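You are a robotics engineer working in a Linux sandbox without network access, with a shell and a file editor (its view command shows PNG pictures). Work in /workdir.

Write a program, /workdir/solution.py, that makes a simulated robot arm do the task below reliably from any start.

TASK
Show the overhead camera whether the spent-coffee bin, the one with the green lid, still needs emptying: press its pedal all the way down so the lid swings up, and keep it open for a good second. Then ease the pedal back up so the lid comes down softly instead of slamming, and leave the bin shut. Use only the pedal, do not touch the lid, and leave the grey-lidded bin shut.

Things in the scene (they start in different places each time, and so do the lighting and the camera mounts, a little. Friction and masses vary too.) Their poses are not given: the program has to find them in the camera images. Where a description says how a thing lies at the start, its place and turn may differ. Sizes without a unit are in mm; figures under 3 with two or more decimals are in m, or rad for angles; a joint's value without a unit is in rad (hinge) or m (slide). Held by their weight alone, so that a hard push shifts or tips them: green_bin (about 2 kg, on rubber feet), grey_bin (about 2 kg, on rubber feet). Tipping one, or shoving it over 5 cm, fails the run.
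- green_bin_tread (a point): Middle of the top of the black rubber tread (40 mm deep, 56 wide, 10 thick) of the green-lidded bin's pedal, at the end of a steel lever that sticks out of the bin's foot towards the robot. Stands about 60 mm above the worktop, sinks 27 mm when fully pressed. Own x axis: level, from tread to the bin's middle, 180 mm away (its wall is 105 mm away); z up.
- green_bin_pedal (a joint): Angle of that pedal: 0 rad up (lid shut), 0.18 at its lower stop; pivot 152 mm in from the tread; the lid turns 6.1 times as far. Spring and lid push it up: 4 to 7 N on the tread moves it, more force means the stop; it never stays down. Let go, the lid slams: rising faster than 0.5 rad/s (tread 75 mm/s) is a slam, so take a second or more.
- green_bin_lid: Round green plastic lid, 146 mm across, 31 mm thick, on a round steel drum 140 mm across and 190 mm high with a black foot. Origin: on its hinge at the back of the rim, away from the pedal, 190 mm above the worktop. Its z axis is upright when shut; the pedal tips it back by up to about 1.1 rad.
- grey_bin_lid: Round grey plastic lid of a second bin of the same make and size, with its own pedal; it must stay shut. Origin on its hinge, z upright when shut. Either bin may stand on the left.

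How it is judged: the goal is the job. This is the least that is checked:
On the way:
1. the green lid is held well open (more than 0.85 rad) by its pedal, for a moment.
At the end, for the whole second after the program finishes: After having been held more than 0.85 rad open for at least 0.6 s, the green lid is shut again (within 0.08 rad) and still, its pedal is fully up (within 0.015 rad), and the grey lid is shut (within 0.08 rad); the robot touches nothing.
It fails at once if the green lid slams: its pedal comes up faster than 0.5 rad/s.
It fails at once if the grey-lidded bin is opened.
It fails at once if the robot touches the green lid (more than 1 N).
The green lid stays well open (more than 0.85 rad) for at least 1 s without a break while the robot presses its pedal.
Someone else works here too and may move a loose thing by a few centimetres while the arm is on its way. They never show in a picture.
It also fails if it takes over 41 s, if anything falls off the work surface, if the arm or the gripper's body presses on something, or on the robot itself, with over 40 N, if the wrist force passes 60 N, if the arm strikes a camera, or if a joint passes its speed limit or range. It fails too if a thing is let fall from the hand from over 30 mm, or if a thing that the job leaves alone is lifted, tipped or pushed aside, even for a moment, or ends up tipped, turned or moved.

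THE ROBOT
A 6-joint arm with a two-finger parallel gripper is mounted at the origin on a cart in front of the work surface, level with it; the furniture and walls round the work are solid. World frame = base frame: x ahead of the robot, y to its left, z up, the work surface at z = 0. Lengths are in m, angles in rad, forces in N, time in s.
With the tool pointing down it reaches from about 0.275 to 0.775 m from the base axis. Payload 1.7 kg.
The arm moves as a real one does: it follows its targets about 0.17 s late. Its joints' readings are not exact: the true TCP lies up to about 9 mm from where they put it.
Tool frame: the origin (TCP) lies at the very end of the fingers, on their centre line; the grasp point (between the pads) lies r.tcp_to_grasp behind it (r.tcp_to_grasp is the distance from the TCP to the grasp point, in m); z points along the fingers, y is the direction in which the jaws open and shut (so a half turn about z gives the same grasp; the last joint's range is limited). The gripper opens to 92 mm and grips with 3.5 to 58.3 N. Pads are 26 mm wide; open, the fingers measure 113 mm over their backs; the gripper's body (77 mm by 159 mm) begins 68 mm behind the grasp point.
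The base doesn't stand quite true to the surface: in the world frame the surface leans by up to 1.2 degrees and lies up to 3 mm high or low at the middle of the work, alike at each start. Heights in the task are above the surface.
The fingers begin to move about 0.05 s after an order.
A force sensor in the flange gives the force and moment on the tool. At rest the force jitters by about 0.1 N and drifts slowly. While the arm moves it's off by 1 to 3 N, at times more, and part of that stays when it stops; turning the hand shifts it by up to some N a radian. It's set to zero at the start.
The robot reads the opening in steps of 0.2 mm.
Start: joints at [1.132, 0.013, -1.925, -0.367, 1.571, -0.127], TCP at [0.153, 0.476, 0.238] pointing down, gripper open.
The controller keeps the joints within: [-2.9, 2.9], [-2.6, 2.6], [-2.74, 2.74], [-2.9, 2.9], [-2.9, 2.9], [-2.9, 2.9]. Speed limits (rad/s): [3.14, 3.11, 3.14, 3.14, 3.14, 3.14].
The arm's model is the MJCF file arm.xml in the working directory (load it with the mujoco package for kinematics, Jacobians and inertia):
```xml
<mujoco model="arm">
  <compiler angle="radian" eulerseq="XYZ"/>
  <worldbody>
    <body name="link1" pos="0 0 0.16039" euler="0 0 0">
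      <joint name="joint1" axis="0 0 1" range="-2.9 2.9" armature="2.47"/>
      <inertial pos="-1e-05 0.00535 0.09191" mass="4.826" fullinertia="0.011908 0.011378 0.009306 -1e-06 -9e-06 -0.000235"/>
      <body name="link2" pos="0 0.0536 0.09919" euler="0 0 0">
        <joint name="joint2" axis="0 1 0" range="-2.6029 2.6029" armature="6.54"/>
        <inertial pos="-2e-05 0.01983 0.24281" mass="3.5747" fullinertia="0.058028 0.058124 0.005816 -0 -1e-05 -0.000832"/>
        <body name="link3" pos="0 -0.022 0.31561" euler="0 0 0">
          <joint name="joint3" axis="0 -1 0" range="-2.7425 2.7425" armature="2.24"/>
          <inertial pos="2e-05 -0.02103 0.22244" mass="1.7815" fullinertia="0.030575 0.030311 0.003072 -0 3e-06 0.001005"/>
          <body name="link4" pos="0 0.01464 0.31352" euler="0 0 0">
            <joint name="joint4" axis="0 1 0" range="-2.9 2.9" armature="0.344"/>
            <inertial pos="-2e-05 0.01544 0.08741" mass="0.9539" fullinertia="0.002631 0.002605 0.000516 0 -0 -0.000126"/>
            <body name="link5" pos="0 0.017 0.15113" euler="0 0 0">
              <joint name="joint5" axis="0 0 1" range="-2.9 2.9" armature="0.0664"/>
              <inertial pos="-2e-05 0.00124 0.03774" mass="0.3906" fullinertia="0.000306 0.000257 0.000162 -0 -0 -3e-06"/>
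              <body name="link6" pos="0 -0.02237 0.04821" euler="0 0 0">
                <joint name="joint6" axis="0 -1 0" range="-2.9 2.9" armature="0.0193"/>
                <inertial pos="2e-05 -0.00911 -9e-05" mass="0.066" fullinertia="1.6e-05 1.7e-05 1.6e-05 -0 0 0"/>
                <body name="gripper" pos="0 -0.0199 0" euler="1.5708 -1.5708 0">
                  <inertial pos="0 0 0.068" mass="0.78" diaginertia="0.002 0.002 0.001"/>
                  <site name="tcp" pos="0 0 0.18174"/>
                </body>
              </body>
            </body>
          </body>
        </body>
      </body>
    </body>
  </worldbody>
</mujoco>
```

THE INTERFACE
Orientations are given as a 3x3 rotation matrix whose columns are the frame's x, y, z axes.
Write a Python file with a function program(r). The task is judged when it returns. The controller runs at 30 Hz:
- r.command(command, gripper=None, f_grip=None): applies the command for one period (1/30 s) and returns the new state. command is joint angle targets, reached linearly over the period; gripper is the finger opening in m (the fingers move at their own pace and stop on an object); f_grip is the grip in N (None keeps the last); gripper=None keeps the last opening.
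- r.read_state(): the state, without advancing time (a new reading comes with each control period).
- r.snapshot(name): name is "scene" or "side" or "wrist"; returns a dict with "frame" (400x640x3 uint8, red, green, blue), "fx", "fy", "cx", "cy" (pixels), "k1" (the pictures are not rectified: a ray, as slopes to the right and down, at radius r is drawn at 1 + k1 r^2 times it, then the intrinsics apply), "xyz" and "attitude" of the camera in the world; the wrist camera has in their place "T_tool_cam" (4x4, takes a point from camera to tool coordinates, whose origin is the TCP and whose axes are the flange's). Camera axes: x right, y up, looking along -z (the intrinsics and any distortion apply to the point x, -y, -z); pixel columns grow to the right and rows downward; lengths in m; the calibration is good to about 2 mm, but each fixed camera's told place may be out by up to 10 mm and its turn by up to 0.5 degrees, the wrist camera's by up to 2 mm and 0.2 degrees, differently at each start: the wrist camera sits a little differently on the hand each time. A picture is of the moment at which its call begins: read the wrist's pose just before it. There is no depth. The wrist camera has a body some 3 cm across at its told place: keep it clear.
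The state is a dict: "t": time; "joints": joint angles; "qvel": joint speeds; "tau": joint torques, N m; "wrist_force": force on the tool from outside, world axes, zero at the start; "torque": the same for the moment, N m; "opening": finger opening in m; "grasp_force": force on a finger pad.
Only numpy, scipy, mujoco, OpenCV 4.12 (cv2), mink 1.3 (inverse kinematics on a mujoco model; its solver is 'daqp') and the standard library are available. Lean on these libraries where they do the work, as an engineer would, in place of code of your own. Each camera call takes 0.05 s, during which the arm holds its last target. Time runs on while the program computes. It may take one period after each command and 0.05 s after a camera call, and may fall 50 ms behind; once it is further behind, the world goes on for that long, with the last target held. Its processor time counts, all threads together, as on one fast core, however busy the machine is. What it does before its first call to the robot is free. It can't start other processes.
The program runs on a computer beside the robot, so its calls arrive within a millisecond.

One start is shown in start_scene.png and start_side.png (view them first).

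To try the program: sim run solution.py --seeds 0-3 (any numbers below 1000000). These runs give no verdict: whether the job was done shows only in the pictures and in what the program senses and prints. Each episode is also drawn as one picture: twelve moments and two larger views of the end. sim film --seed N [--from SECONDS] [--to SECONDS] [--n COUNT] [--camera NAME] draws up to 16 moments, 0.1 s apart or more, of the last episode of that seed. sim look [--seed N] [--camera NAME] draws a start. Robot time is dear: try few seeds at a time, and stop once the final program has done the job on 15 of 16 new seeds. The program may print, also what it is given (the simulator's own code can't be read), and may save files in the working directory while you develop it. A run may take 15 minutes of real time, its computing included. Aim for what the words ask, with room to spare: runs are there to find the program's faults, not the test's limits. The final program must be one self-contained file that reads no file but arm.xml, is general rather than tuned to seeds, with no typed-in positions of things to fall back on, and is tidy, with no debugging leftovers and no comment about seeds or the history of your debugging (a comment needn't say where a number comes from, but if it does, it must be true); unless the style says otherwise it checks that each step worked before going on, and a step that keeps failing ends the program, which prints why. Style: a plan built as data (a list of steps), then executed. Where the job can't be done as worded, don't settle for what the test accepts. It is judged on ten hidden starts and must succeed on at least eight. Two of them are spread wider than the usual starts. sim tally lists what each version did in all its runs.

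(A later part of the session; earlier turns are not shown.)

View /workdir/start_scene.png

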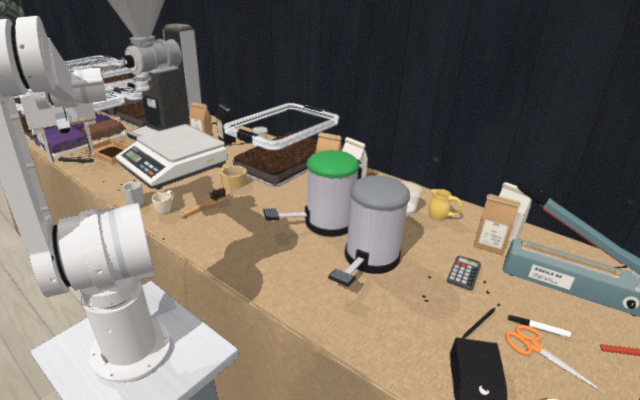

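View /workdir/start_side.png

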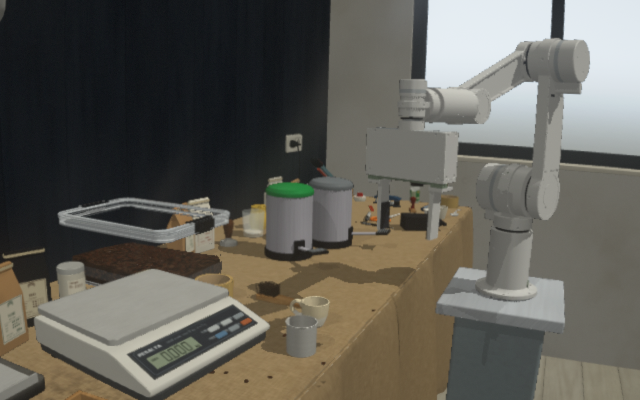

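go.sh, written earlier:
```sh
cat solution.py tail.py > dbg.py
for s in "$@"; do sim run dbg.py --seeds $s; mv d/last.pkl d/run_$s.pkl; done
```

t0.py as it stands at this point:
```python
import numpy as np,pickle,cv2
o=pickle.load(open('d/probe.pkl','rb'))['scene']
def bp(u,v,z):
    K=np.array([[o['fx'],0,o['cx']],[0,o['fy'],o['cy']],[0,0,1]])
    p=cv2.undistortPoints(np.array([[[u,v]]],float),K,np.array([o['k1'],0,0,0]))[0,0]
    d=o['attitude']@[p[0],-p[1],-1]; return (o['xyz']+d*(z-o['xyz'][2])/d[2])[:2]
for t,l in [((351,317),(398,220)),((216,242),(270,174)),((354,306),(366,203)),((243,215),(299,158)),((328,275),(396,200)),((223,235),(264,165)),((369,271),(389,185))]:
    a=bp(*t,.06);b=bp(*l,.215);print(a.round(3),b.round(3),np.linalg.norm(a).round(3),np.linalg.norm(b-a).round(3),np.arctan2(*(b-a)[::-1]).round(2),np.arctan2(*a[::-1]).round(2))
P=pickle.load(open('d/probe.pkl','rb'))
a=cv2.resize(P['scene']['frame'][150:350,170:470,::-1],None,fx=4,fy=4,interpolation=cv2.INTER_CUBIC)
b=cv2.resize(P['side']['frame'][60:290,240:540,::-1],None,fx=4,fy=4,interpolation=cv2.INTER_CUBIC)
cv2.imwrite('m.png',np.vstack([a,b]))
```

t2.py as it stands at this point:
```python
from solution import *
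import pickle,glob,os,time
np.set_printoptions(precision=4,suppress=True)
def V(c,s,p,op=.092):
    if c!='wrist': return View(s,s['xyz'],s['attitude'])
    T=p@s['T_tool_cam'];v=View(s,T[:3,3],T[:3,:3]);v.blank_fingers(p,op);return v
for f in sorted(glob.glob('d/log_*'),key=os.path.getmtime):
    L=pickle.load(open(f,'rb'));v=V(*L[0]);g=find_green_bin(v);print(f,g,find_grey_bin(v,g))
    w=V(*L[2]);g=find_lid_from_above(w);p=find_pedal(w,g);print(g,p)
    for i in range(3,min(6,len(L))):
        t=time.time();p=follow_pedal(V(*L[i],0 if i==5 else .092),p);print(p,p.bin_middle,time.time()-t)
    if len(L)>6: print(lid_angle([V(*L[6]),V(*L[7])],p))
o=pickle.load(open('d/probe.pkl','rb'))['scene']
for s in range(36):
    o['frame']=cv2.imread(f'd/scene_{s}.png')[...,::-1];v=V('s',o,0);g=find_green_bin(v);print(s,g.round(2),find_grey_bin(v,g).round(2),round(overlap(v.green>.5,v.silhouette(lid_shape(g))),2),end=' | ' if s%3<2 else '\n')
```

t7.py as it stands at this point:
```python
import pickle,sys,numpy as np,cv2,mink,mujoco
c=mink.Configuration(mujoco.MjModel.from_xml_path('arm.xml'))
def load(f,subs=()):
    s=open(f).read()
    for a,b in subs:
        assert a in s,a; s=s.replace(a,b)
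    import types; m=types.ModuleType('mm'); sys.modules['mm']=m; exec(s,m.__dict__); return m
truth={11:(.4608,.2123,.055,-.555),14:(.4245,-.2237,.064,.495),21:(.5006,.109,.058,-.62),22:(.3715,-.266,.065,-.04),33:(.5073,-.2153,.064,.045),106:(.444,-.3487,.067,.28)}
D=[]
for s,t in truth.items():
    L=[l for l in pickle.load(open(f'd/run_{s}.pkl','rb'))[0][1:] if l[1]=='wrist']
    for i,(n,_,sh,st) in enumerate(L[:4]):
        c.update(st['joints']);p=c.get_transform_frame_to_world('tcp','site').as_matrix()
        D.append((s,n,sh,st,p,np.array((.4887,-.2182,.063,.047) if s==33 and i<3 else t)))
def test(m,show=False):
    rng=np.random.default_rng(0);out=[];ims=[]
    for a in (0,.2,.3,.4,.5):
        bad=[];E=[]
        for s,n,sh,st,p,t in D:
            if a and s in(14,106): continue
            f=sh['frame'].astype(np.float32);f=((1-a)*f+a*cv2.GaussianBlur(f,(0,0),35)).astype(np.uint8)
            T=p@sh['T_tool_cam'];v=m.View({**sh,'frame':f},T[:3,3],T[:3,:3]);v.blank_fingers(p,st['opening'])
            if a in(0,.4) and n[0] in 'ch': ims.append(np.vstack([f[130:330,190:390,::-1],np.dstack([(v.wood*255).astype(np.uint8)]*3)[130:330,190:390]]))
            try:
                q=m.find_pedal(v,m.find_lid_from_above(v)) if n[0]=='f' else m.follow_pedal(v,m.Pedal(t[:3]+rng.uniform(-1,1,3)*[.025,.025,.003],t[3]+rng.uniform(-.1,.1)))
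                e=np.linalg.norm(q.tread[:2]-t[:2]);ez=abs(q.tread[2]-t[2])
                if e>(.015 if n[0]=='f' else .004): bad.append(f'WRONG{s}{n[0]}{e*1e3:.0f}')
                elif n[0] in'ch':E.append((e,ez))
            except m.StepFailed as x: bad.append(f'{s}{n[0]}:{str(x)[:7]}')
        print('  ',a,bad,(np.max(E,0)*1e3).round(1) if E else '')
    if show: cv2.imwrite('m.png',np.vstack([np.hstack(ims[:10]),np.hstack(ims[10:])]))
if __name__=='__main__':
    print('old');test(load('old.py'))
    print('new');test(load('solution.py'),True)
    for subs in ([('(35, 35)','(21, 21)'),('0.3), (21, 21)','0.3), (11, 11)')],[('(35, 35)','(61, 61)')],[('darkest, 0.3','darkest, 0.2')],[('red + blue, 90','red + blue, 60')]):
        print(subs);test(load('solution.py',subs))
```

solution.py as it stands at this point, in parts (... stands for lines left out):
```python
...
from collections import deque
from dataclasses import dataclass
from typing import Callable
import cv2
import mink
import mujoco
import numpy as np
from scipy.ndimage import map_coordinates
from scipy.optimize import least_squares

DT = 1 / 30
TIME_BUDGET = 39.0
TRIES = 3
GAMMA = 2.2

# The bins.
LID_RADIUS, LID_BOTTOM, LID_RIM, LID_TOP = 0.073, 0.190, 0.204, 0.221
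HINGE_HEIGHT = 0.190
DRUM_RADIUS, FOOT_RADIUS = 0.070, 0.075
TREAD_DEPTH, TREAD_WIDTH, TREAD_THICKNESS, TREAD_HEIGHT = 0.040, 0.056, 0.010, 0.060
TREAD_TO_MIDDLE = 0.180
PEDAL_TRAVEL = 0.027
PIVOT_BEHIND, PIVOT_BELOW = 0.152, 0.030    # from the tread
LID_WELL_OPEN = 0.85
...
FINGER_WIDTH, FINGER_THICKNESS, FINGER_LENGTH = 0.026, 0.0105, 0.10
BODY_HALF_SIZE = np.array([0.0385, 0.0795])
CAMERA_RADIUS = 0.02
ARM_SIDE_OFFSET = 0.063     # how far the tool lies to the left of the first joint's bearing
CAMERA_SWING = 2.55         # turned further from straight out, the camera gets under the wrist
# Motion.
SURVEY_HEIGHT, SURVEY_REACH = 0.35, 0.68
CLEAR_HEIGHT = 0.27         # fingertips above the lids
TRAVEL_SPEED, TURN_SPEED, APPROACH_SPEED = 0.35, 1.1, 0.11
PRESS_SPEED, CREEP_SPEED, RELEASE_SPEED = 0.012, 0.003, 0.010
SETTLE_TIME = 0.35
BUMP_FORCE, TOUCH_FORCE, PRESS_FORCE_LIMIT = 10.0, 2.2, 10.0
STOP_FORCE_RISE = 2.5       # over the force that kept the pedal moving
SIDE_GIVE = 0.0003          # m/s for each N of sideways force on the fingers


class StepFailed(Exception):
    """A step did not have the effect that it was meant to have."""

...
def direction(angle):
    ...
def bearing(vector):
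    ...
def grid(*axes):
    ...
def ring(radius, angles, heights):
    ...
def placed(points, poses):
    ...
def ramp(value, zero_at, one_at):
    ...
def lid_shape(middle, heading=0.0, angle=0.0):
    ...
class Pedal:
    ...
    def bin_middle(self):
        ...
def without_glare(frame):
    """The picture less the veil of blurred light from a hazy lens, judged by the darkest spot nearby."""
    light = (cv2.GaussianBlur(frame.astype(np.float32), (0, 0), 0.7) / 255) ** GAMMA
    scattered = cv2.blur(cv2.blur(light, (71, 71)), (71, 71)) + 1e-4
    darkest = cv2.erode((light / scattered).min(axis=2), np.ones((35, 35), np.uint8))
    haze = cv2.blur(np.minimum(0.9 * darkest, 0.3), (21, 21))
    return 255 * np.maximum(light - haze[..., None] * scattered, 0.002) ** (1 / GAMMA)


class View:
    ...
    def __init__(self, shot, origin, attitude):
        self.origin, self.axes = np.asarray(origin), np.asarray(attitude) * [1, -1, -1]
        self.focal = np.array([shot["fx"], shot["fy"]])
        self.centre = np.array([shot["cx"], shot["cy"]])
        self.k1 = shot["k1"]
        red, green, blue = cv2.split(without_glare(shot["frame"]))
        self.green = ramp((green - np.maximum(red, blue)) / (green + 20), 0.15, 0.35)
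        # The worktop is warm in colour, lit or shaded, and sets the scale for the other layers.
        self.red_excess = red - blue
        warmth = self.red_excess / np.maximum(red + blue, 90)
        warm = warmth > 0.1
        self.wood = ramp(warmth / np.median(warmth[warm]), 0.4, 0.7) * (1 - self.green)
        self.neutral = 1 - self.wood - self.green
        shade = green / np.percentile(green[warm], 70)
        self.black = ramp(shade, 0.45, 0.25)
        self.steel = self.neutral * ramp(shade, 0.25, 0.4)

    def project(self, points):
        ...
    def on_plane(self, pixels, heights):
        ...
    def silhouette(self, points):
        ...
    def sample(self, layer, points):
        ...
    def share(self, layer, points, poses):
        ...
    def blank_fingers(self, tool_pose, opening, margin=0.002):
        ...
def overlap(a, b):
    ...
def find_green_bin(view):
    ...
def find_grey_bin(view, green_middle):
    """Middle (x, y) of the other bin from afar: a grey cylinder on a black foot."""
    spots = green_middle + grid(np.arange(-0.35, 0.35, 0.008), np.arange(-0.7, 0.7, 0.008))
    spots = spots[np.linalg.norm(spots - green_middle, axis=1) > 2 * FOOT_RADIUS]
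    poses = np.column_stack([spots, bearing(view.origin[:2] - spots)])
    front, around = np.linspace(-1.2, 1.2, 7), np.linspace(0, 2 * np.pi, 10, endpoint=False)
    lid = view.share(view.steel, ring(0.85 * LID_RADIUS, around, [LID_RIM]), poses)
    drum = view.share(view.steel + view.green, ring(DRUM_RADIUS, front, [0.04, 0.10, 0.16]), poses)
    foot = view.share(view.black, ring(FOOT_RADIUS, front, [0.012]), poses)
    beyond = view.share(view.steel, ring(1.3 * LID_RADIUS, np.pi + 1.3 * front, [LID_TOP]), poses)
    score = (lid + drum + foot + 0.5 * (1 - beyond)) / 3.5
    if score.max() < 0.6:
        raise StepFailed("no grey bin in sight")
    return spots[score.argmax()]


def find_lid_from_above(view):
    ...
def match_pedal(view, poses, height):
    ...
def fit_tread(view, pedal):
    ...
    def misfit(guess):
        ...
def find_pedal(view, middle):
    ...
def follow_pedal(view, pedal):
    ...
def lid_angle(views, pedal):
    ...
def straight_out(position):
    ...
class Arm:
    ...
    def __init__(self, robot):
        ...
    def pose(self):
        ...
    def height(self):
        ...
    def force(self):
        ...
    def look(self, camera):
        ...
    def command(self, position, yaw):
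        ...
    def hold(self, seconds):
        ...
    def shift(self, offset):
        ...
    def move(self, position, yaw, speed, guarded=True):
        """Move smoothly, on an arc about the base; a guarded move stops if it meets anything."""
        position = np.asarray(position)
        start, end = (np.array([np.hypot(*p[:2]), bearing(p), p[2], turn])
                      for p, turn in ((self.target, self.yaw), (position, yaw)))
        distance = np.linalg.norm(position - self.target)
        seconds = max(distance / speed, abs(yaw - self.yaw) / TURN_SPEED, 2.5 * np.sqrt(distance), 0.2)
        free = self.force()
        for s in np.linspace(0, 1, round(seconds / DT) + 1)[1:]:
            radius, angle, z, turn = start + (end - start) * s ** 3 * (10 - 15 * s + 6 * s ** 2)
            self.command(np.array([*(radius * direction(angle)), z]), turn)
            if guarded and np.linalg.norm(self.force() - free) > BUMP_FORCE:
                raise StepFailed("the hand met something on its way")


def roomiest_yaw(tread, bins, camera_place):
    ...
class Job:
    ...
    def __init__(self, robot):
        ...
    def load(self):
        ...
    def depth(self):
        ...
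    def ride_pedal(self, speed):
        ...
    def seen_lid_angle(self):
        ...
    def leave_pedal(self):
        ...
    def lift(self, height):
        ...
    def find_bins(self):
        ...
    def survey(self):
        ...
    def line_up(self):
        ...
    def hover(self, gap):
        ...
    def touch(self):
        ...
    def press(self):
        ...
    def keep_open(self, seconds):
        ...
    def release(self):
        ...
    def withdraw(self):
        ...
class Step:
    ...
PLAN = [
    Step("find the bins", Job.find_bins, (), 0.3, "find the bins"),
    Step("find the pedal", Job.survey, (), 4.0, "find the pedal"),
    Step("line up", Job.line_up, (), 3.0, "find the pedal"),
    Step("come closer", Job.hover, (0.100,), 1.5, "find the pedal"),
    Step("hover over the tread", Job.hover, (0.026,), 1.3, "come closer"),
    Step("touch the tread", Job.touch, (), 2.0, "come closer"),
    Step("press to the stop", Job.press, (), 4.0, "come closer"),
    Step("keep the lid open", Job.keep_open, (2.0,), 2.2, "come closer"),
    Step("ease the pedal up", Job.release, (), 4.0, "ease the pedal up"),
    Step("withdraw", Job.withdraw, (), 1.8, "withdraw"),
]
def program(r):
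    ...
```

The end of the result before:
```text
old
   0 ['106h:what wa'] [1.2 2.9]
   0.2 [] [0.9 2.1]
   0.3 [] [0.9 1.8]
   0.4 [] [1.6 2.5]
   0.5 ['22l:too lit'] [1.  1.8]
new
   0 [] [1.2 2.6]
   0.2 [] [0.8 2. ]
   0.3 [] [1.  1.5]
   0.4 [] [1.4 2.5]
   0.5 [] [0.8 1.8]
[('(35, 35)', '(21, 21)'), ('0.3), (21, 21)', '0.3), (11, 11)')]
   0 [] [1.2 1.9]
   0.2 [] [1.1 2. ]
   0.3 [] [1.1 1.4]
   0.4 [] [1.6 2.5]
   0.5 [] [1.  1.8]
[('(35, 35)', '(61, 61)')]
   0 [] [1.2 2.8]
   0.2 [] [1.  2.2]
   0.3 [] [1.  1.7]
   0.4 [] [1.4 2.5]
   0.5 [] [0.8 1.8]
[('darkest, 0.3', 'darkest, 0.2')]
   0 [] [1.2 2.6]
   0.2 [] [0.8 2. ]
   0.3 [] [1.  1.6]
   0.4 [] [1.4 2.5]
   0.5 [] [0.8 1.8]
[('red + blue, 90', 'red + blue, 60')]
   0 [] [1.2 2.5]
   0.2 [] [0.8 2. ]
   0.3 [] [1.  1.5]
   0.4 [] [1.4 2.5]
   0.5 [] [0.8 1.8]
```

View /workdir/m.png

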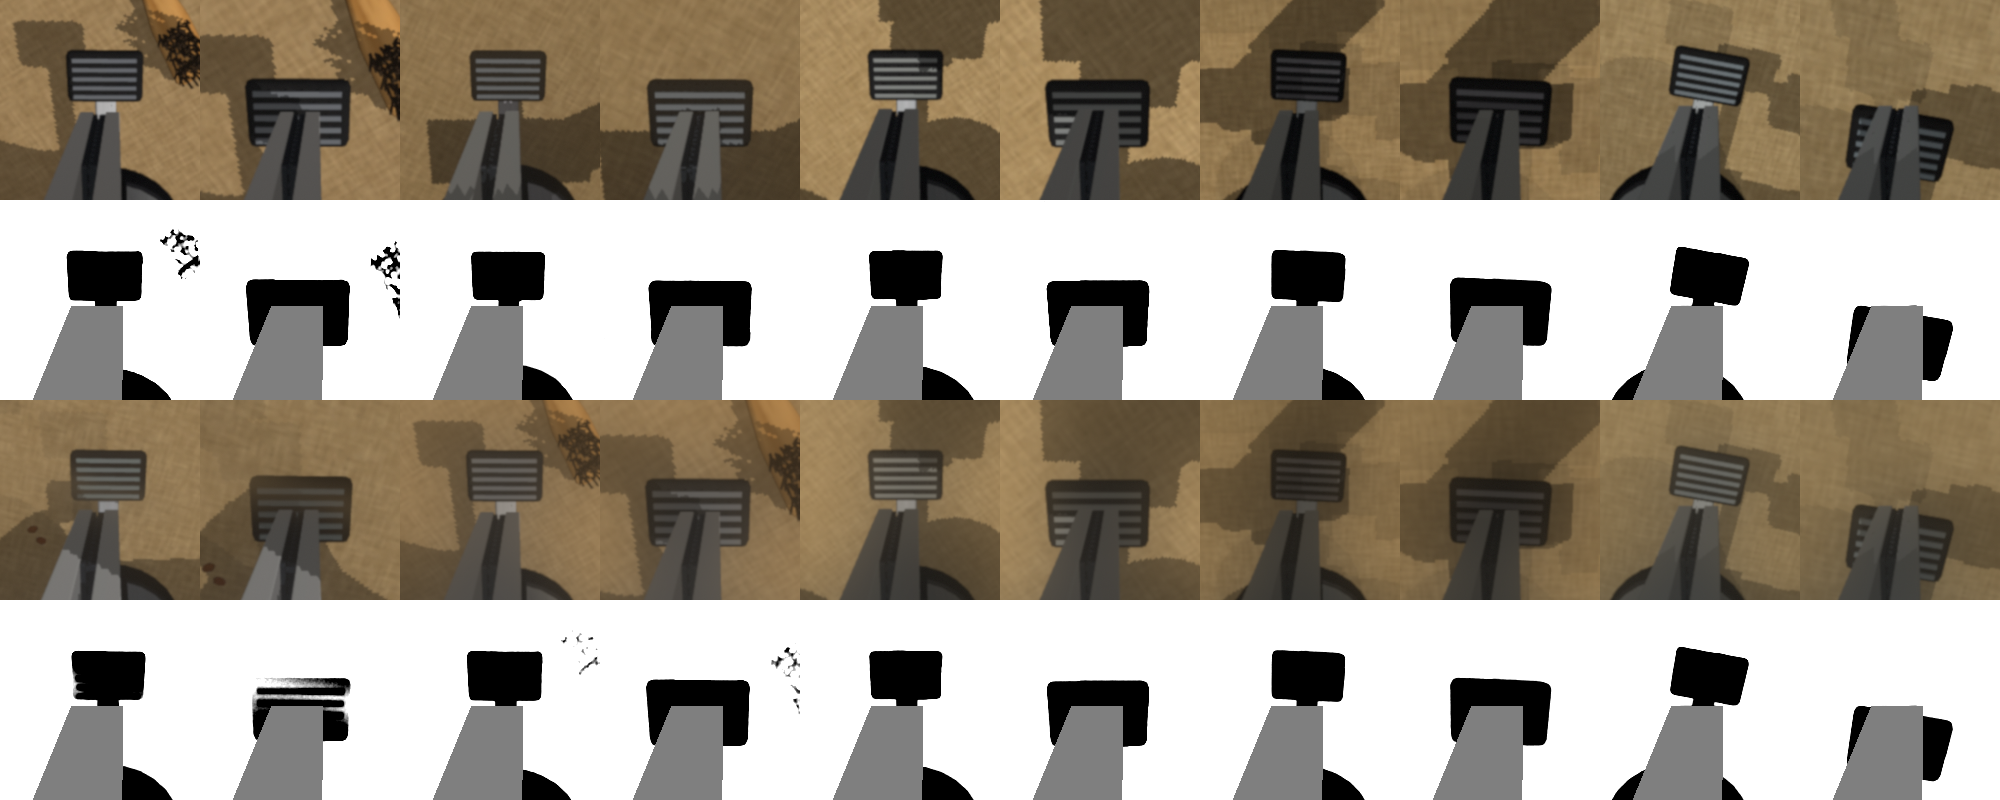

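```bash
cd /workdir; python - <<'E'
b=open('solution.py').read()
def r(a,n):
    global b
    assert a in b,a; b=b.replace(a,n)
r('(35, 35)','(23, 23)');r('0.3), (21, 21)','0.35), (11, 11)');r('(71, 71)','(101, 101)')
r('''        self.wood = ramp(warmth / np.median(warmth[warm]), 0.4, 0.7) * (1 - self.green)
''','''        wood = ramp(warmth / np.median(warmth[warm]), 0.4, 0.7)
        # Thin warm streaks, such as haze between the tread's ribs, are not worktop.
        self.wood = cv2.morphologyEx(wood, cv2.MORPH_OPEN, np.ones((9, 9))) * (1 - self.green)
''')
open('solution.py','w').write(b)
E
sed -i '/if a and s in(14,106)/d; s/np.hstack(ims\[:10\]),np.hstack(ims\[10:\])/np.hstack(ims[:12]),np.hstack(ims[12:])/; s/a in(0,.4)/a in(0,.3)/' t7.py
python - <<'E'
from t7 import *
import time
test(load('solution.py'),True)
sub=[("    if score.max() < 0.6:","    SC.append(score.max())\n    if score.max() < 0.6:"),("DT = 1 / 30","DT = 1 / 30;SC=[]")]
o=pickle.load(open('d/probe.pkl','rb'))['scene'];R=[]
for m in (load('old.py',sub),load('solution.py',sub)):
    X=[]
    for s in range(36):
        o['frame']=cv2.imread(f'd/scene_{s}.png')[...,::-1];t=time.process_time();v=m.View(o,o['xyz'],o['attitude']);t=time.process_time()-t;g=m.find_green_bin(v);X.append([*g,*m.find_grey_bin(v,g)])
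    R.append(np.array(X));print(min(m.SC),t)
print(np.abs(R[0]-R[1]).max(0))
for s in (11,14,21,22,33):
    L=pickle.load(open(f'd/run_{s}.pkl','rb'))[0];t=truth[s]
    print([m.lid_angle([m.View(l[2],l[2]['xyz'],l[2]['attitude']) for l in L if l[0].startswith(k)],m.Pedal(np.array(t[:3]),t[3])).round(1) for k in('keep','with')])
E
```

View /workdir/m.png

```text
   0 [] [1.3 2. ]
   0.2 [] [1.1 1.6]
   0.3 [] [1.1 1.7]
   0.4 [] [1.  1.9]
   0.5 [] [1.2 1.5]
0.7345029 0.012981181000000674
0.7494957 0.02660179899999804
[0.00133686 0.00045133 0.01607811 0.00813786]
[np.float64(1.0), np.float64(0.0)]
[np.float64(1.2), np.float64(0.0)]
[np.float64(1.1), np.float64(0.0)]
[np.float64(1.1), np.float64(0.0)]
[np.float64(1.1), np.float64(0.0)]
```

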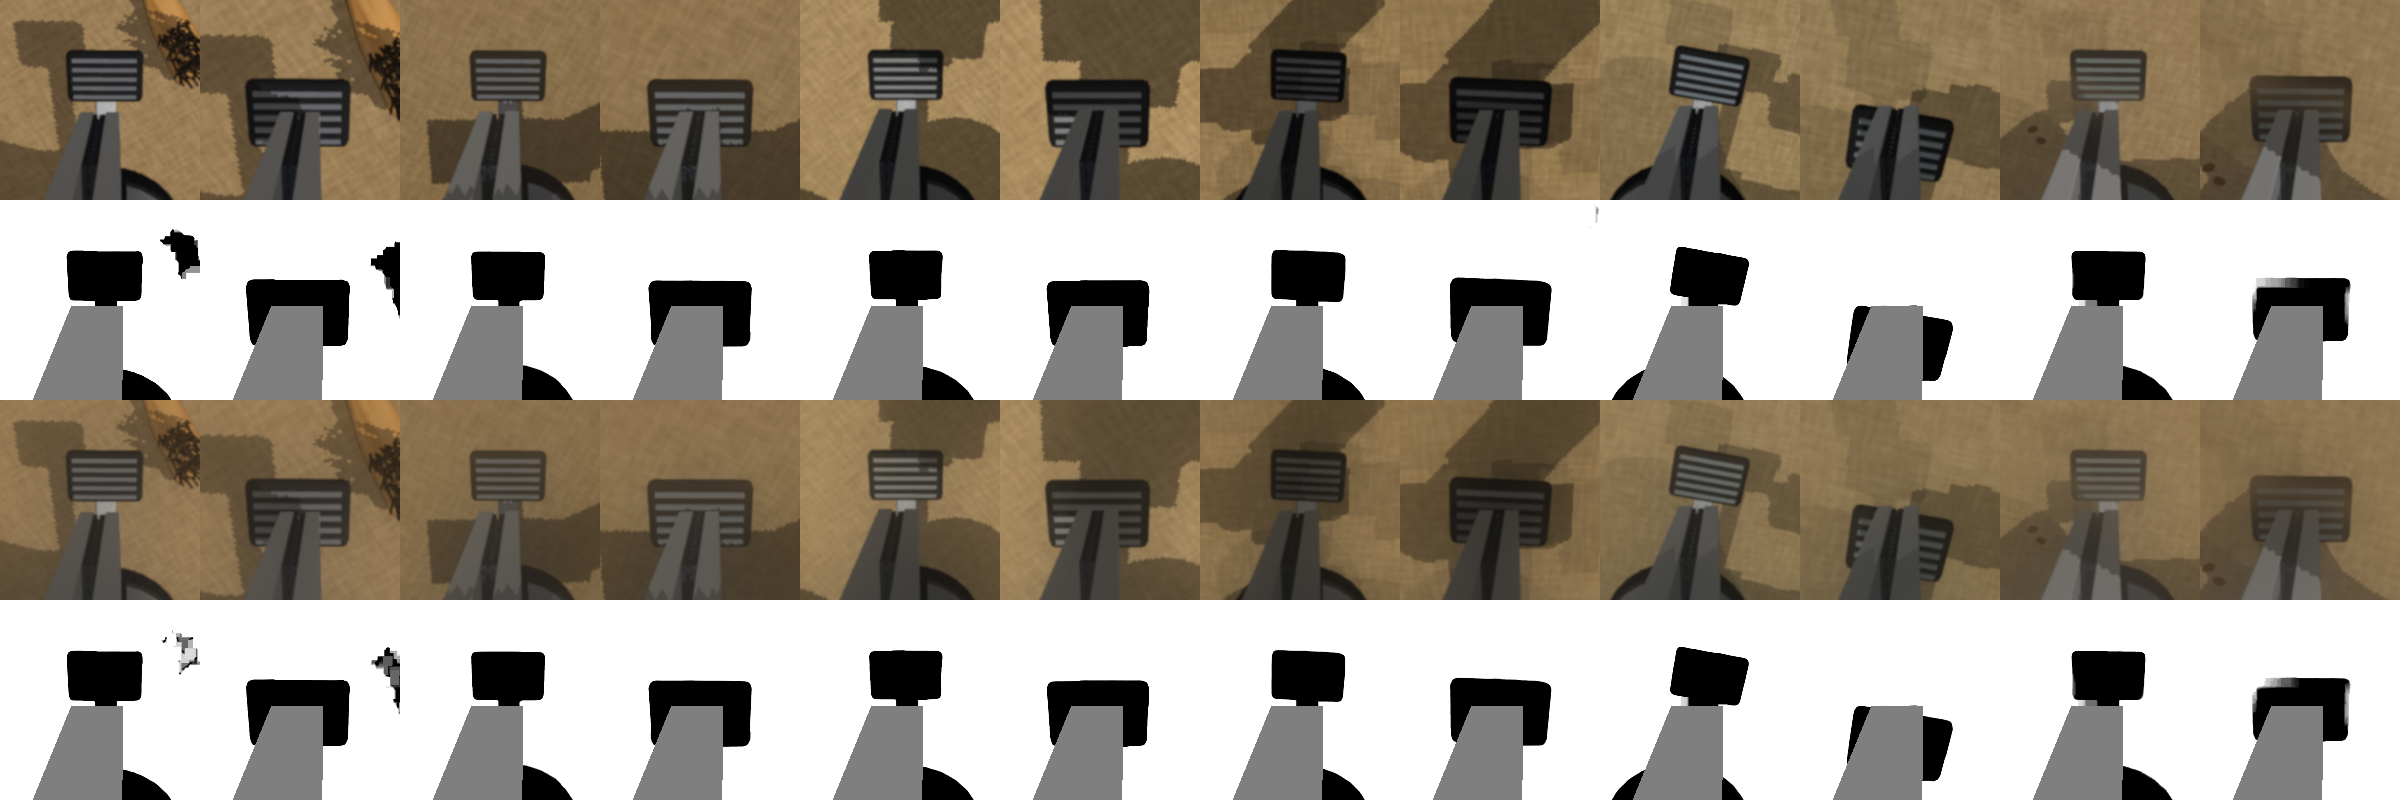

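```bash
cd /workdir; sed -n '/^class Job/,$p' solution.py; sim run solution.py --seeds 106; sim run solution.py --seeds 200-204
```

```text
class Job:
    """The steps, and what they have found out so far. Each raises StepFailed if it did not work."""

    def __init__(self, robot):
        self.arm = Arm(robot)
        self.green = self.green_to_grey = self.pedal = None
        self.free_force = self.touch_height = None

    def load(self):
        """The force on the fingers, less what the sensor read while they touched nothing."""
        return self.arm.force() - self.free_force

    def depth(self):
        """How far the fingers have been sent below where they met the tread."""
        return self.touch_height - self.arm.target[2]

    def ride_pedal(self, speed):
        """Go down (up, if negative) for one period on the tread's arc, giving way to side force."""
        sideways = np.zeros(2)
        if self.depth() > 0:
            inwards = speed * (self.depth() - PIVOT_BELOW) / PIVOT_BEHIND
            sideways = inwards * direction(self.pedal.heading) + SIDE_GIVE * self.load()[:2]
        self.arm.shift(np.append(sideways, -speed) * DT)

    def seen_lid_angle(self):
        return lid_angle([self.arm.look("scene"), self.arm.look("side")], self.pedal)

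    def leave_pedal(self):
        """Rise until clear of the tread, slowly enough for the lid to follow softly."""
        speed = 0.0
        while self.touch_height is not None and self.depth() > -0.008:
            speed = min(speed + RELEASE_SPEED / 10, RELEASE_SPEED)
            self.ride_pedal(-speed)
        self.touch_height = None

    def lift(self, height):
        self.leave_pedal()
        if self.arm.target[2] < height:
            self.arm.move([*self.arm.target[:2], height], self.arm.yaw, TRAVEL_SPEED, guarded=False)

    def find_bins(self):
        view = self.arm.look("scene")
        self.green = find_green_bin(view)
        # Kept as an offset, since the camera's error shifts both bins much alike.
        self.green_to_grey = find_grey_bin(view, self.green) - self.green

    def survey(self):
        """Look down on the green bin from just short of its middle, to see where its pedal points."""
        self.lift(SURVEY_HEIGHT)
        reach = min(np.linalg.norm(self.green) - self.arm.camera_place[0] - 0.02, SURVEY_REACH)
        angle = bearing(self.green)
        self.arm.move([*(reach * direction(angle)), SURVEY_HEIGHT], angle, TRAVEL_SPEED)
        self.arm.hold(SETTLE_TIME)
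        view = self.arm.look("wrist")
        self.green = find_lid_from_above(view)
        self.pedal = find_pedal(view, self.green)

    def line_up(self):
        """Shut the fingers and turn the hand while it is still above the lids."""
        bins = [self.green, self.green + self.green_to_grey]
        yaw = roomiest_yaw(self.pedal.tread, bins, self.arm.camera_place)
        self.arm.opening = 0.0
        self.arm.move([*self.pedal.tread[:2], CLEAR_HEIGHT], yaw, TRAVEL_SPEED)
        self.arm.hold(SETTLE_TIME)
        if self.arm.state["opening"] > 0.004:
            raise StepFailed("the fingers did not shut")
        self.pedal = follow_pedal(self.arm.look("wrist"), self.pedal)

    def hover(self, gap):
        """Go to a given gap above the tread, until a fresh look shows the tread right below."""
        height = self.pedal.tread[2] + gap
        for _ in range(TRIES + 1):
            self.arm.move([*self.pedal.tread[:2], height], self.arm.yaw, APPROACH_SPEED)
            self.arm.hold(SETTLE_TIME)
            self.pedal = follow_pedal(self.arm.look("wrist"), self.pedal)
            if np.linalg.norm(self.pedal.tread[:2] - self.arm.target[:2]) < 0.004:
                return
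        raise StepFailed("the tread does not stay below the fingers")

    def touch(self):
        """Go down until the tread pushes back."""
        self.arm.hold(0.2)
        self.free_force = self.arm.force()
        while self.load()[2] < TOUCH_FORCE:
            if self.arm.target[2] < self.pedal.tread[2] - 0.015:
                self.touch_height = self.pedal.tread[2]     # so that the way back is gentle too
                raise StepFailed("the fingers did not meet the tread")
            self.arm.shift([0, 0, -PRESS_SPEED * DT])
        self.touch_height = self.arm.height()

    def press(self):
        """Press on to the pedal's stop, creeping at the end: a hard push would tip the bin."""
        moving_forces = deque([self.load()[2]], maxlen=45)
        while (force := self.load()[2]) < PRESS_FORCE_LIMIT:
            to_go = PEDAL_TRAVEL - self.depth()
            if to_go < 0.005 and force > np.median(moving_forces) + STOP_FORCE_RISE:
                break
            if to_go < -0.007:
                raise StepFailed("the pedal's stop was not felt")
            moving_forces.append(force)
            self.ride_pedal(np.interp(to_go, [0.004, 0.009], [CREEP_SPEED, PRESS_SPEED]))
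        travel = self.touch_height - self.arm.height()
        if travel < 0.75 * PEDAL_TRAVEL:
            raise StepFailed(f"the pedal stuck after {1000 * travel:.0f} mm")
        print(f"the pedal met its stop after {1000 * travel:.0f} mm")

    def keep_open(self, seconds):
        self.arm.hold(seconds)
        if self.load()[2] < TOUCH_FORCE:
            raise StepFailed("the fingers lost the pedal")
        angle = self.seen_lid_angle()
        if angle < LID_WELL_OPEN:
            raise StepFailed(f"the green lid is only about {angle:.1f} rad open")
        print(f"held the lid about {angle:.1f} rad open with {self.load()[2]:.1f} N")

    def release(self):
        self.leave_pedal()
        self.arm.hold(SETTLE_TIME)
        if self.load()[2] > TOUCH_FORCE:
            self.touch_height = self.arm.target[2]          # so that the next try rises further
            raise StepFailed("something still pushes on the fingers")

    def withdraw(self):
        self.lift(CLEAR_HEIGHT)
        self.arm.hold(SETTLE_TIME)
        if self.seen_lid_angle() > 0.25:
            raise StepFailed("the green lid did not shut")


@dataclass(frozen=True)
class Step:
    name: str
    action: Callable
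    arguments: tuple
    seconds: float          # about how long it takes
    retry_from: str         # the step to go back to if it fails


PLAN = [
    Step("find the bins", Job.find_bins, (), 0.3, "find the bins"),
    Step("find the pedal", Job.survey, (), 4.0, "find the pedal"),
    Step("line up", Job.line_up, (), 3.0, "find the pedal"),
    Step("come closer", Job.hover, (0.100,), 1.5, "find the pedal"),
    Step("hover over the tread", Job.hover, (0.026,), 1.3, "come closer"),
    Step("touch the tread", Job.touch, (), 2.0, "come closer"),
    Step("press to the stop", Job.press, (), 4.0, "come closer"),
    Step("keep the lid open", Job.keep_open, (2.0,), 2.2, "come closer"),
    Step("ease the pedal up", Job.release, (), 4.0, "ease the pedal up"),
    Step("withdraw", Job.withdraw, (), 1.8, "withdraw"),
]


def program(r):
    job = Job(r)
    names = [step.name for step in PLAN]
    failures = dict.fromkeys(names, 0)
    index = 0
    while index < len(PLAN):
        step = PLAN[index]
        try:
            step.action(job, *step.arguments)
            index += 1
        except StepFailed as reason:
            print(f"'{step.name}' failed: {reason}")
            failures[step.name] += 1
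            job.leave_pedal()
            index = names.index(step.retry_from)
            out_of_time = job.arm.state["t"] + sum(s.seconds for s in PLAN[index:]) > TIME_BUDGET
            if out_of_time or failures[step.name] == TRIES:
                print("giving up:", "no time for another try" if out_of_time else "it keeps failing")
                job.lift(CLEAR_HEIGHT)
                return
    print("done: the green lid was held open and is shut again")
seed 106: ran (24.17 s)
  peaks (forces smoothed over 0.04 s; joint_speed as a share of its limit): {'wrist_N': 10.17, 'joint_speed': 0.57}
  printed:
    the pedal met its stop after 28 mm
    held the lid about 1.2 rad open with 8.7 N
    done: the green lid was held open and is shut again
seed 106 drawn, picture: /workdir/pics/film_24_106.png
1 run
seed 200: ran (22.76 s, 0.09 s of it while the program computed)
  peaks (forces smoothed over 0.04 s; joint_speed as a share of its limit): {'wrist_N': 13.07, 'joint_speed': 0.63}
  printed:
    the pedal met its stop after 28 mm
    held the lid about 1.0 rad open with 10.1 N
    done: the green lid was held open and is shut again
seed 201: ran (23.51 s, 0.11 s of it while the program computed)
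  peaks (forces smoothed over 0.04 s; joint_speed as a share of its limit): {'wrist_N': 10.95, 'joint_speed': 0.63}
  printed:
    the pedal met its stop after 27 mm
    held the lid about 1.1 rad open with 9.9 N
    done: the green lid was held open and is shut again
seed 202: ran (23.82 s, 0.09 s of it while the program computed)
  peaks (forces smoothed over 0.04 s; joint_speed as a share of its limit): {'wrist_N': 10.72, 'joint_speed': 0.6}
  printed:
    the pedal met its stop after 27 mm
    held the lid about 1.0 rad open with 10.0 N
    done: the green lid was held open and is shut again
seed 203: ran (24.24 s, 0.09 s of it while the program computed)
  peaks (forces smoothed over 0.04 s; joint_speed as a share of its limit): {'wrist_N': 10.58, 'joint_speed': 0.59}; upsets: ['green_bin was moved 23 mm at 8.1 s']
  printed:
    the pedal met its stop after 28 mm
    held the lid about 1.1 rad open with 11.1 N
    done: the green lid was held open and is shut again
seed 204: ran (23.58 s, 0.08 s of it while the program computed)
  peaks (forces smoothed over 0.04 s; joint_speed as a share of its limit): {'wrist_N': 11.02, 'joint_speed': 0.6}
  printed:
    the pedal met its stop after 27 mm
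    held the lid about 1.0 rad open with 10.4 N
    done: the green lid was held open and is shut again
seed 200 drawn, picture: /workdir/pics/film_29_200.png
seed 201 drawn, picture: /workdir/pics/film_29_201.png
seed 202 drawn, picture: /workdir/pics/film_29_202.png
seed 203 drawn, picture: /workdir/pics/film_29_203.png
seed 204 drawn, picture: /workdir/pics/film_29_204.png
5 run
```

```bash
cd /workdir; sim run solution.py --seeds 205-210 | grep -v drawn
```

```text
seed 205: ran (24.65 s, 0.07 s of it while the program computed)
  peaks (forces smoothed over 0.04 s; joint_speed as a share of its limit): {'wrist_N': 10.4, 'joint_speed': 0.6}; upsets: ['green_bin was moved 21 mm at 7.4 s']
  printed:
    the pedal met its stop after 28 mm
    held the lid about 1.1 rad open with 9.6 N
    done: the green lid was held open and is shut again
seed 206: ran (24.38 s)
  peaks (forces smoothed over 0.04 s; joint_speed as a share of its limit): {'wrist_N': 10.97, 'joint_speed': 0.62}; upsets: ['green_bin was moved 22 mm at 7.8 s']
  printed:
    the pedal met its stop after 28 mm
    held the lid about 1.1 rad open with 10.7 N
    done: the green lid was held open and is shut again
seed 207: ran (23.95 s)
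  peaks (forces smoothed over 0.04 s; joint_speed as a share of its limit): {'wrist_N': 10.37, 'joint_speed': 0.63}; upsets: ['green_bin was moved 16 mm at 6.4 s']
  printed:
    the pedal met its stop after 28 mm
    held the lid about 1.2 rad open with 10.1 N
    done: the green lid was held open and is shut again
seed 208: ran (24.02 s, 0.05 s of it while the program computed)
  peaks (forces smoothed over 0.04 s; joint_speed as a share of its limit): {'wrist_N': 10.97, 'joint_speed': 0.62}
  printed:
    the pedal met its stop after 28 mm
    held the lid about 1.1 rad open with 10.9 N
    done: the green lid was held open and is shut again
seed 209: ran (23.83 s)
  peaks (forces smoothed over 0.04 s; joint_speed as a share of its limit): {'wrist_N': 9.85, 'joint_speed': 0.61}
  printed:
    the pedal met its stop after 27 mm
    held the lid about 1.1 rad open with 9.9 N
    done: the green lid was held open and is shut again
seed 210: ran (24.78 s)
  peaks (forces smoothed over 0.04 s; joint_speed as a share of its limit): {'wrist_N': 10.7, 'joint_speed': 0.56}; upsets: ['green_bin was moved 23 mm at 7.8 s']
  printed:
    the pedal met its stop after 28 mm
    held the lid about 1.2 rad open with 10.9 N
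    done: the green lid was held open and is shut again
6 run
```

```bash
cd /workdir; sim run solution.py --seeds 211-215 | grep -v drawn; sim tally; python - <<'E'
import glob,cv2,numpy as np
T=[]
for s in range(200,216):
    im=cv2.imread(glob.glob(f'pics/film_*_{s}.png')[0]);T.append(np.hstack([im[225:450,900:1140],im[450:675,900:1140]]))
cv2.imwrite('m.png',np.vstack([np.hstack(T[i:i+4]) for i in range(0,16,4)]))
E
```

View /workdir/m.png

```text
seed 211: ran (23.53 s, 0.08 s of it while the program computed)
  peaks (forces smoothed over 0.04 s; joint_speed as a share of its limit): {'wrist_N': 12.36, 'joint_speed': 0.63}; upsets: ['green_bin was moved 22 mm at 8.0 s']
  printed:
    the pedal met its stop after 27 mm
    held the lid about 1.0 rad open with 11.1 N
    done: the green lid was held open and is shut again
seed 212: ran (23.76 s, 0.09 s of it while the program computed)
  peaks (forces smoothed over 0.04 s; joint_speed as a share of its limit): {'wrist_N': 10.15, 'joint_speed': 0.6}
  printed:
    the pedal met its stop after 28 mm
    held the lid about 1.1 rad open with 11.0 N
    done: the green lid was held open and is shut again
seed 213: ran (23.42 s, 0.08 s of it while the program computed)
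  peaks (forces smoothed over 0.04 s; joint_speed as a share of its limit): {'wrist_N': 10.06, 'joint_speed': 0.59}
  printed:
    the pedal met its stop after 28 mm
    held the lid about 1.0 rad open with 8.5 N
    done: the green lid was held open and is shut again
seed 214: ran (16.9 s, 0.08 s of it while the program computed)
  peaks (forces smoothed over 0.04 s; joint_speed as a share of its limit): {'wrist_N': 0.95, 'joint_speed': 0.62}
  printed:
    'line up' failed: the hand met something on its way
    'find the pedal' failed: the hand met something on its way
    'line up' failed: the hand met something on its way
    'find the pedal' failed: the hand met something on its way
    'line up' failed: the hand met something on its way
    giving up: no time for another try
seed 215: ran (23.9 s, 0.08 s of it while the program computed)
  peaks (forces smoothed over 0.04 s; joint_speed as a share of its limit): {'wrist_N': 12.75, 'joint_speed': 0.63}; upsets: ['green_bin was moved 25 mm at 6.8 s']
  printed:
    the pedal met its stop after 27 mm
    held the lid about 1.2 rad open with 9.0 N
    done: the green lid was held open and is shut again
5 run
version 1, probe.py: 1 runs, on seeds 5; peak wrist force 0 N, highest fall 0 mm, largest shift of a thing to be left alone 0 mm
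version 2, probe.py: 4 runs, on seeds 10-11,14,25; peak wrist force 1 N, highest fall 0 mm, largest shift of a thing to be left alone 0 mm
version 3, dbg.py: 2 runs, on seeds 11,14; peak wrist force 14 N, highest fall 0 mm, largest shift of a thing to be left alone 0 mm
version 4, dbg.py: 3 runs, on seeds 14,21-22; peak wrist force 12 N, highest fall 0 mm, largest shift of a thing to be left alone 0 mm
version 5, dbg.py: 1 runs, on seeds 33; peak wrist force 10 N, highest fall 0 mm, largest shift of a thing to be left alone 0 mm
version 6, solution.py: 10 runs, on seeds 100-109; peak wrist force 13 N, highest fall 0 mm, largest shift of a thing to be left alone 0 mm
version 7, dbg.py: 1 runs, on seeds 106; peak wrist force 0 N, highest fall 0 mm, largest shift of a thing to be left alone 0 mm
version 8, dbg.py: 1 runs, on seeds 106; peak wrist force 1 N, highest fall 0 mm, largest shift of a thing to be left alone 0 mm
version 9, solution.py as it stands: 17 runs, on seeds 106,200-215; peak wrist force 13 N, highest fall 0 mm, largest shift of a thing to be left alone 0 mm
```

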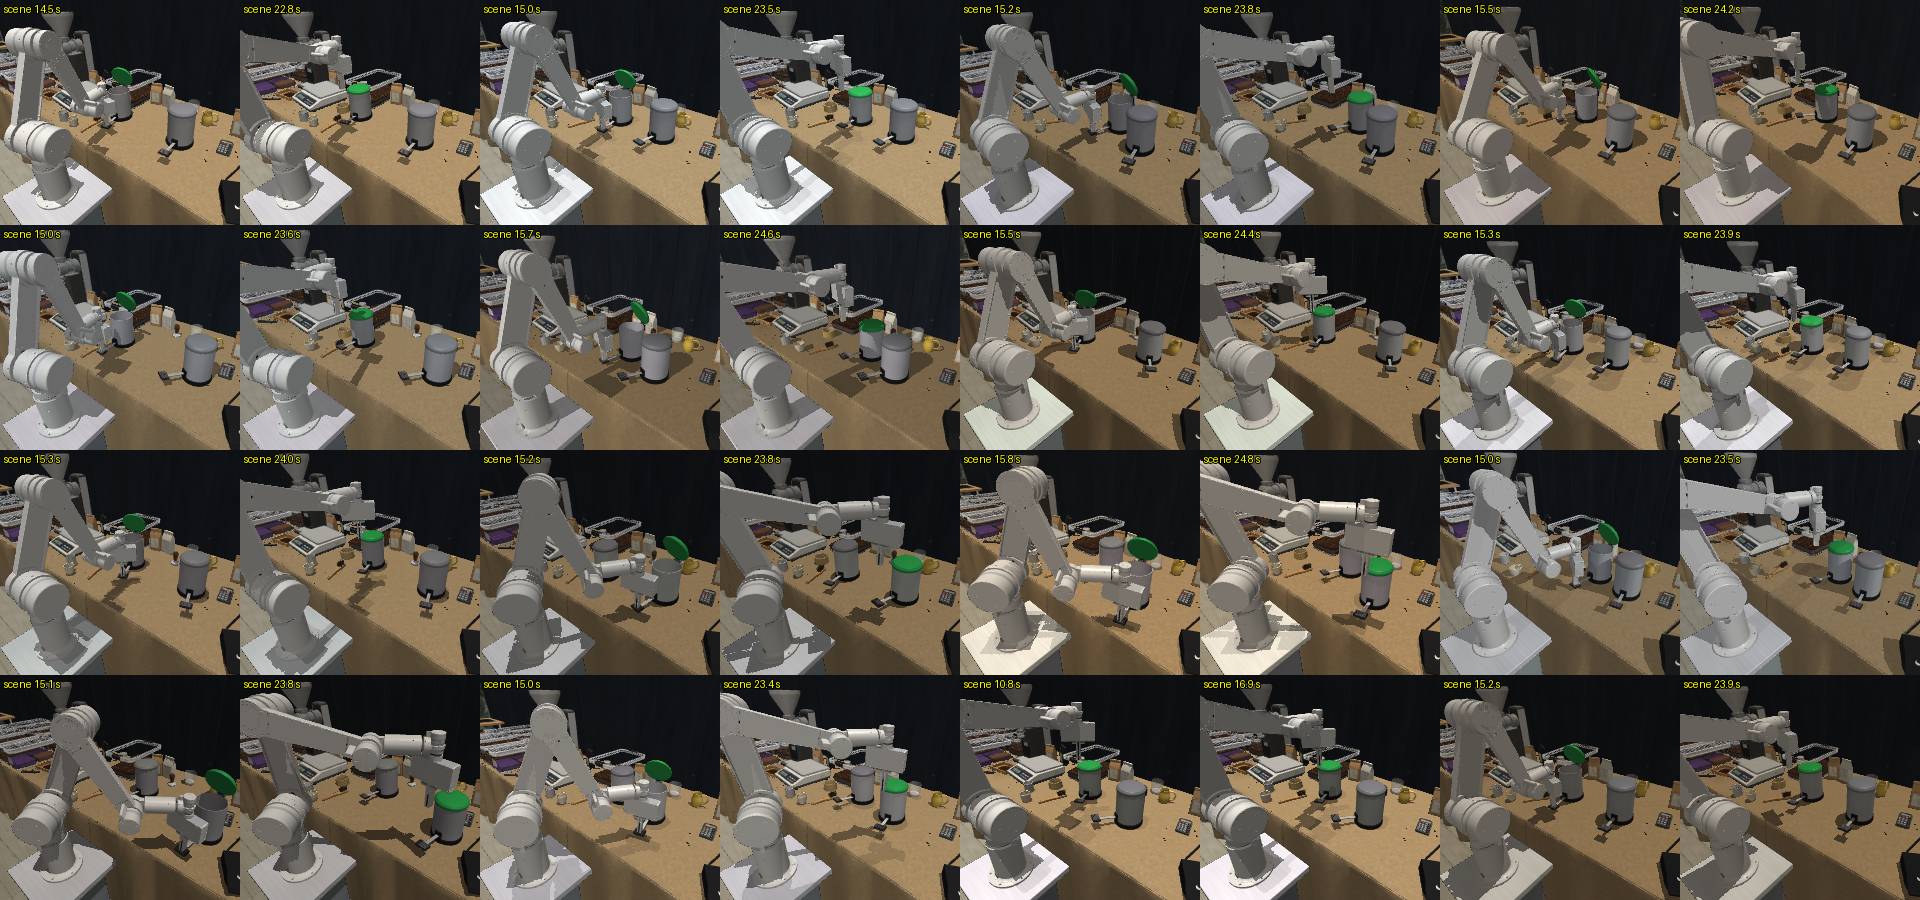

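```bash
cd /workdir; cp solution.py old.py; python - <<'E'
b=open('solution.py').read()
def r(a,n):
    global b
    assert b.count(a)==1,a; b=b.replace(a,n)
r("STOP_FORCE_RISE = 2.5","SENSOR_SHIFT = 6.0          # N allowed for each rad that the hand turns, which shifts the reading\nSTOP_FORCE_RISE = 2.5")
r("            if guarded and np.linalg.norm(self.force() - free) > BUMP_FORCE:","            allowed = BUMP_FORCE + SENSOR_SHIFT * abs(turn - start[3])\n            if guarded and np.linalg.norm(self.force() - free) > allowed:")
open('solution.py','w').write(b)
E
diff old.py solution.py; sim run solution.py --seeds 214; cp $(ls -t pics/film_*_214.png | head -1) d/end.png; mkdir -p dev; mv t?.py probe.py base.py arm_part.py tail.py inj.py dbg.py old.py plot.py go.sh m.png m2.png dev/; ls
```

View /workdir/d/end.png

```text
47a48
> SENSOR_SHIFT = 6.0          # N allowed for each rad that the hand turns, which shifts the reading
381c382,383
<             if guarded and np.linalg.norm(self.force() - free) > BUMP_FORCE:
---
>             allowed = BUMP_FORCE + SENSOR_SHIFT * abs(turn - start[3])
>             if guarded and np.linalg.norm(self.force() - free) > allowed:
seed 214: ran (24.13 s, 0.08 s of it while the program computed)
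  peaks (forces smoothed over 0.04 s; joint_speed as a share of its limit): {'wrist_N': 11.09, 'joint_speed': 0.62}; upsets: ['green_bin was moved 24 mm at 6.7 s']
  printed:
    the pedal met its stop after 27 mm
    held the lid about 1.2 rad open with 9.4 N
    done: the green lid was held open and is shut again
seed 214 drawn, picture: /workdir/pics/film_41_214.png
1 run
arm.xml
d
dev
pics
solution.py
start_scene.png
start_side.png
```

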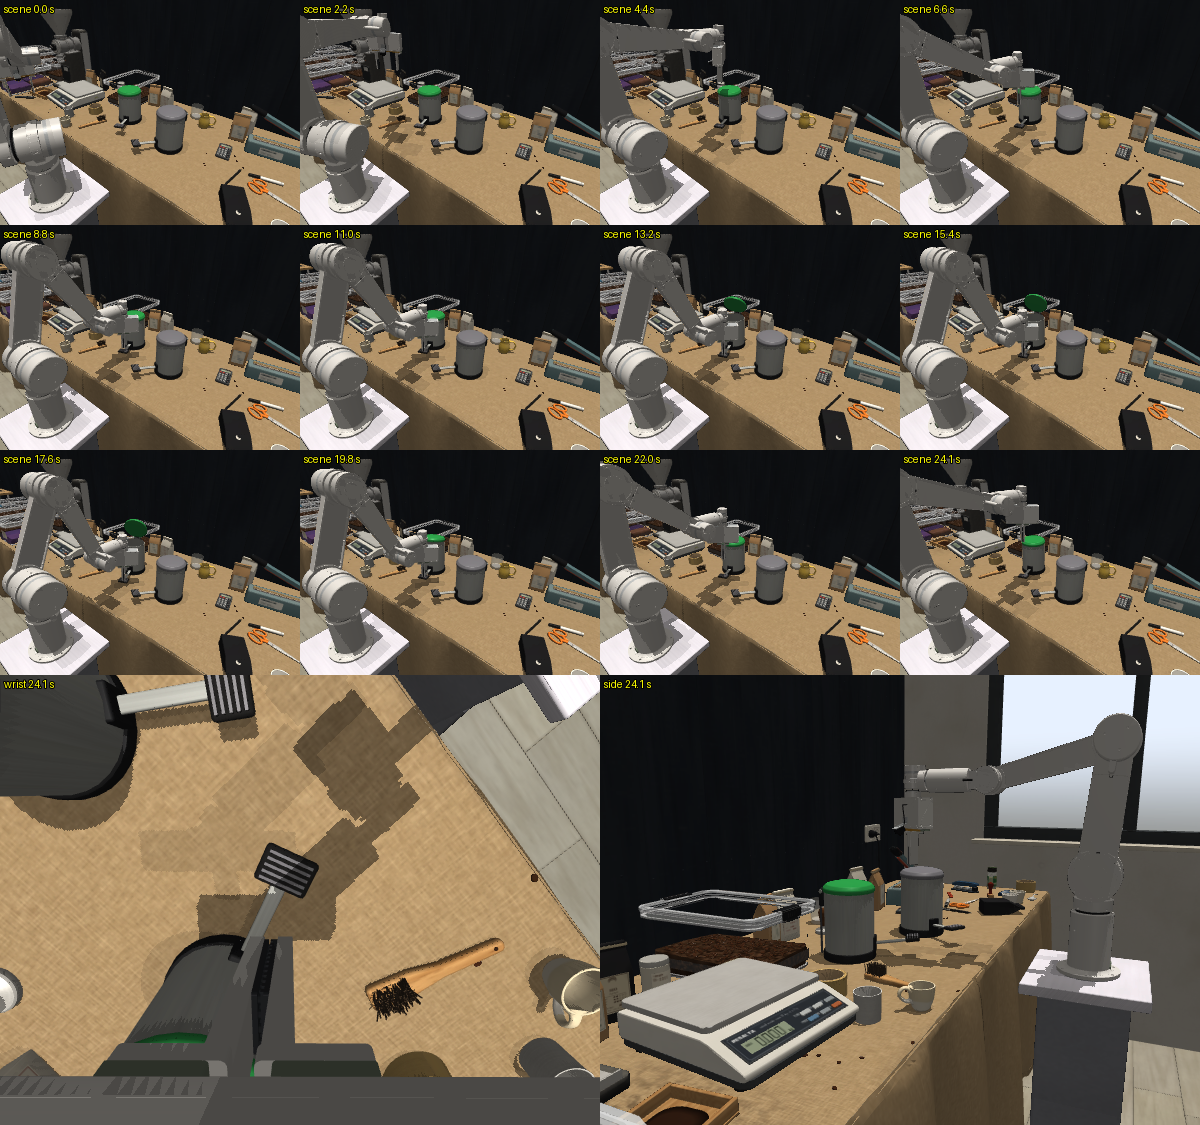

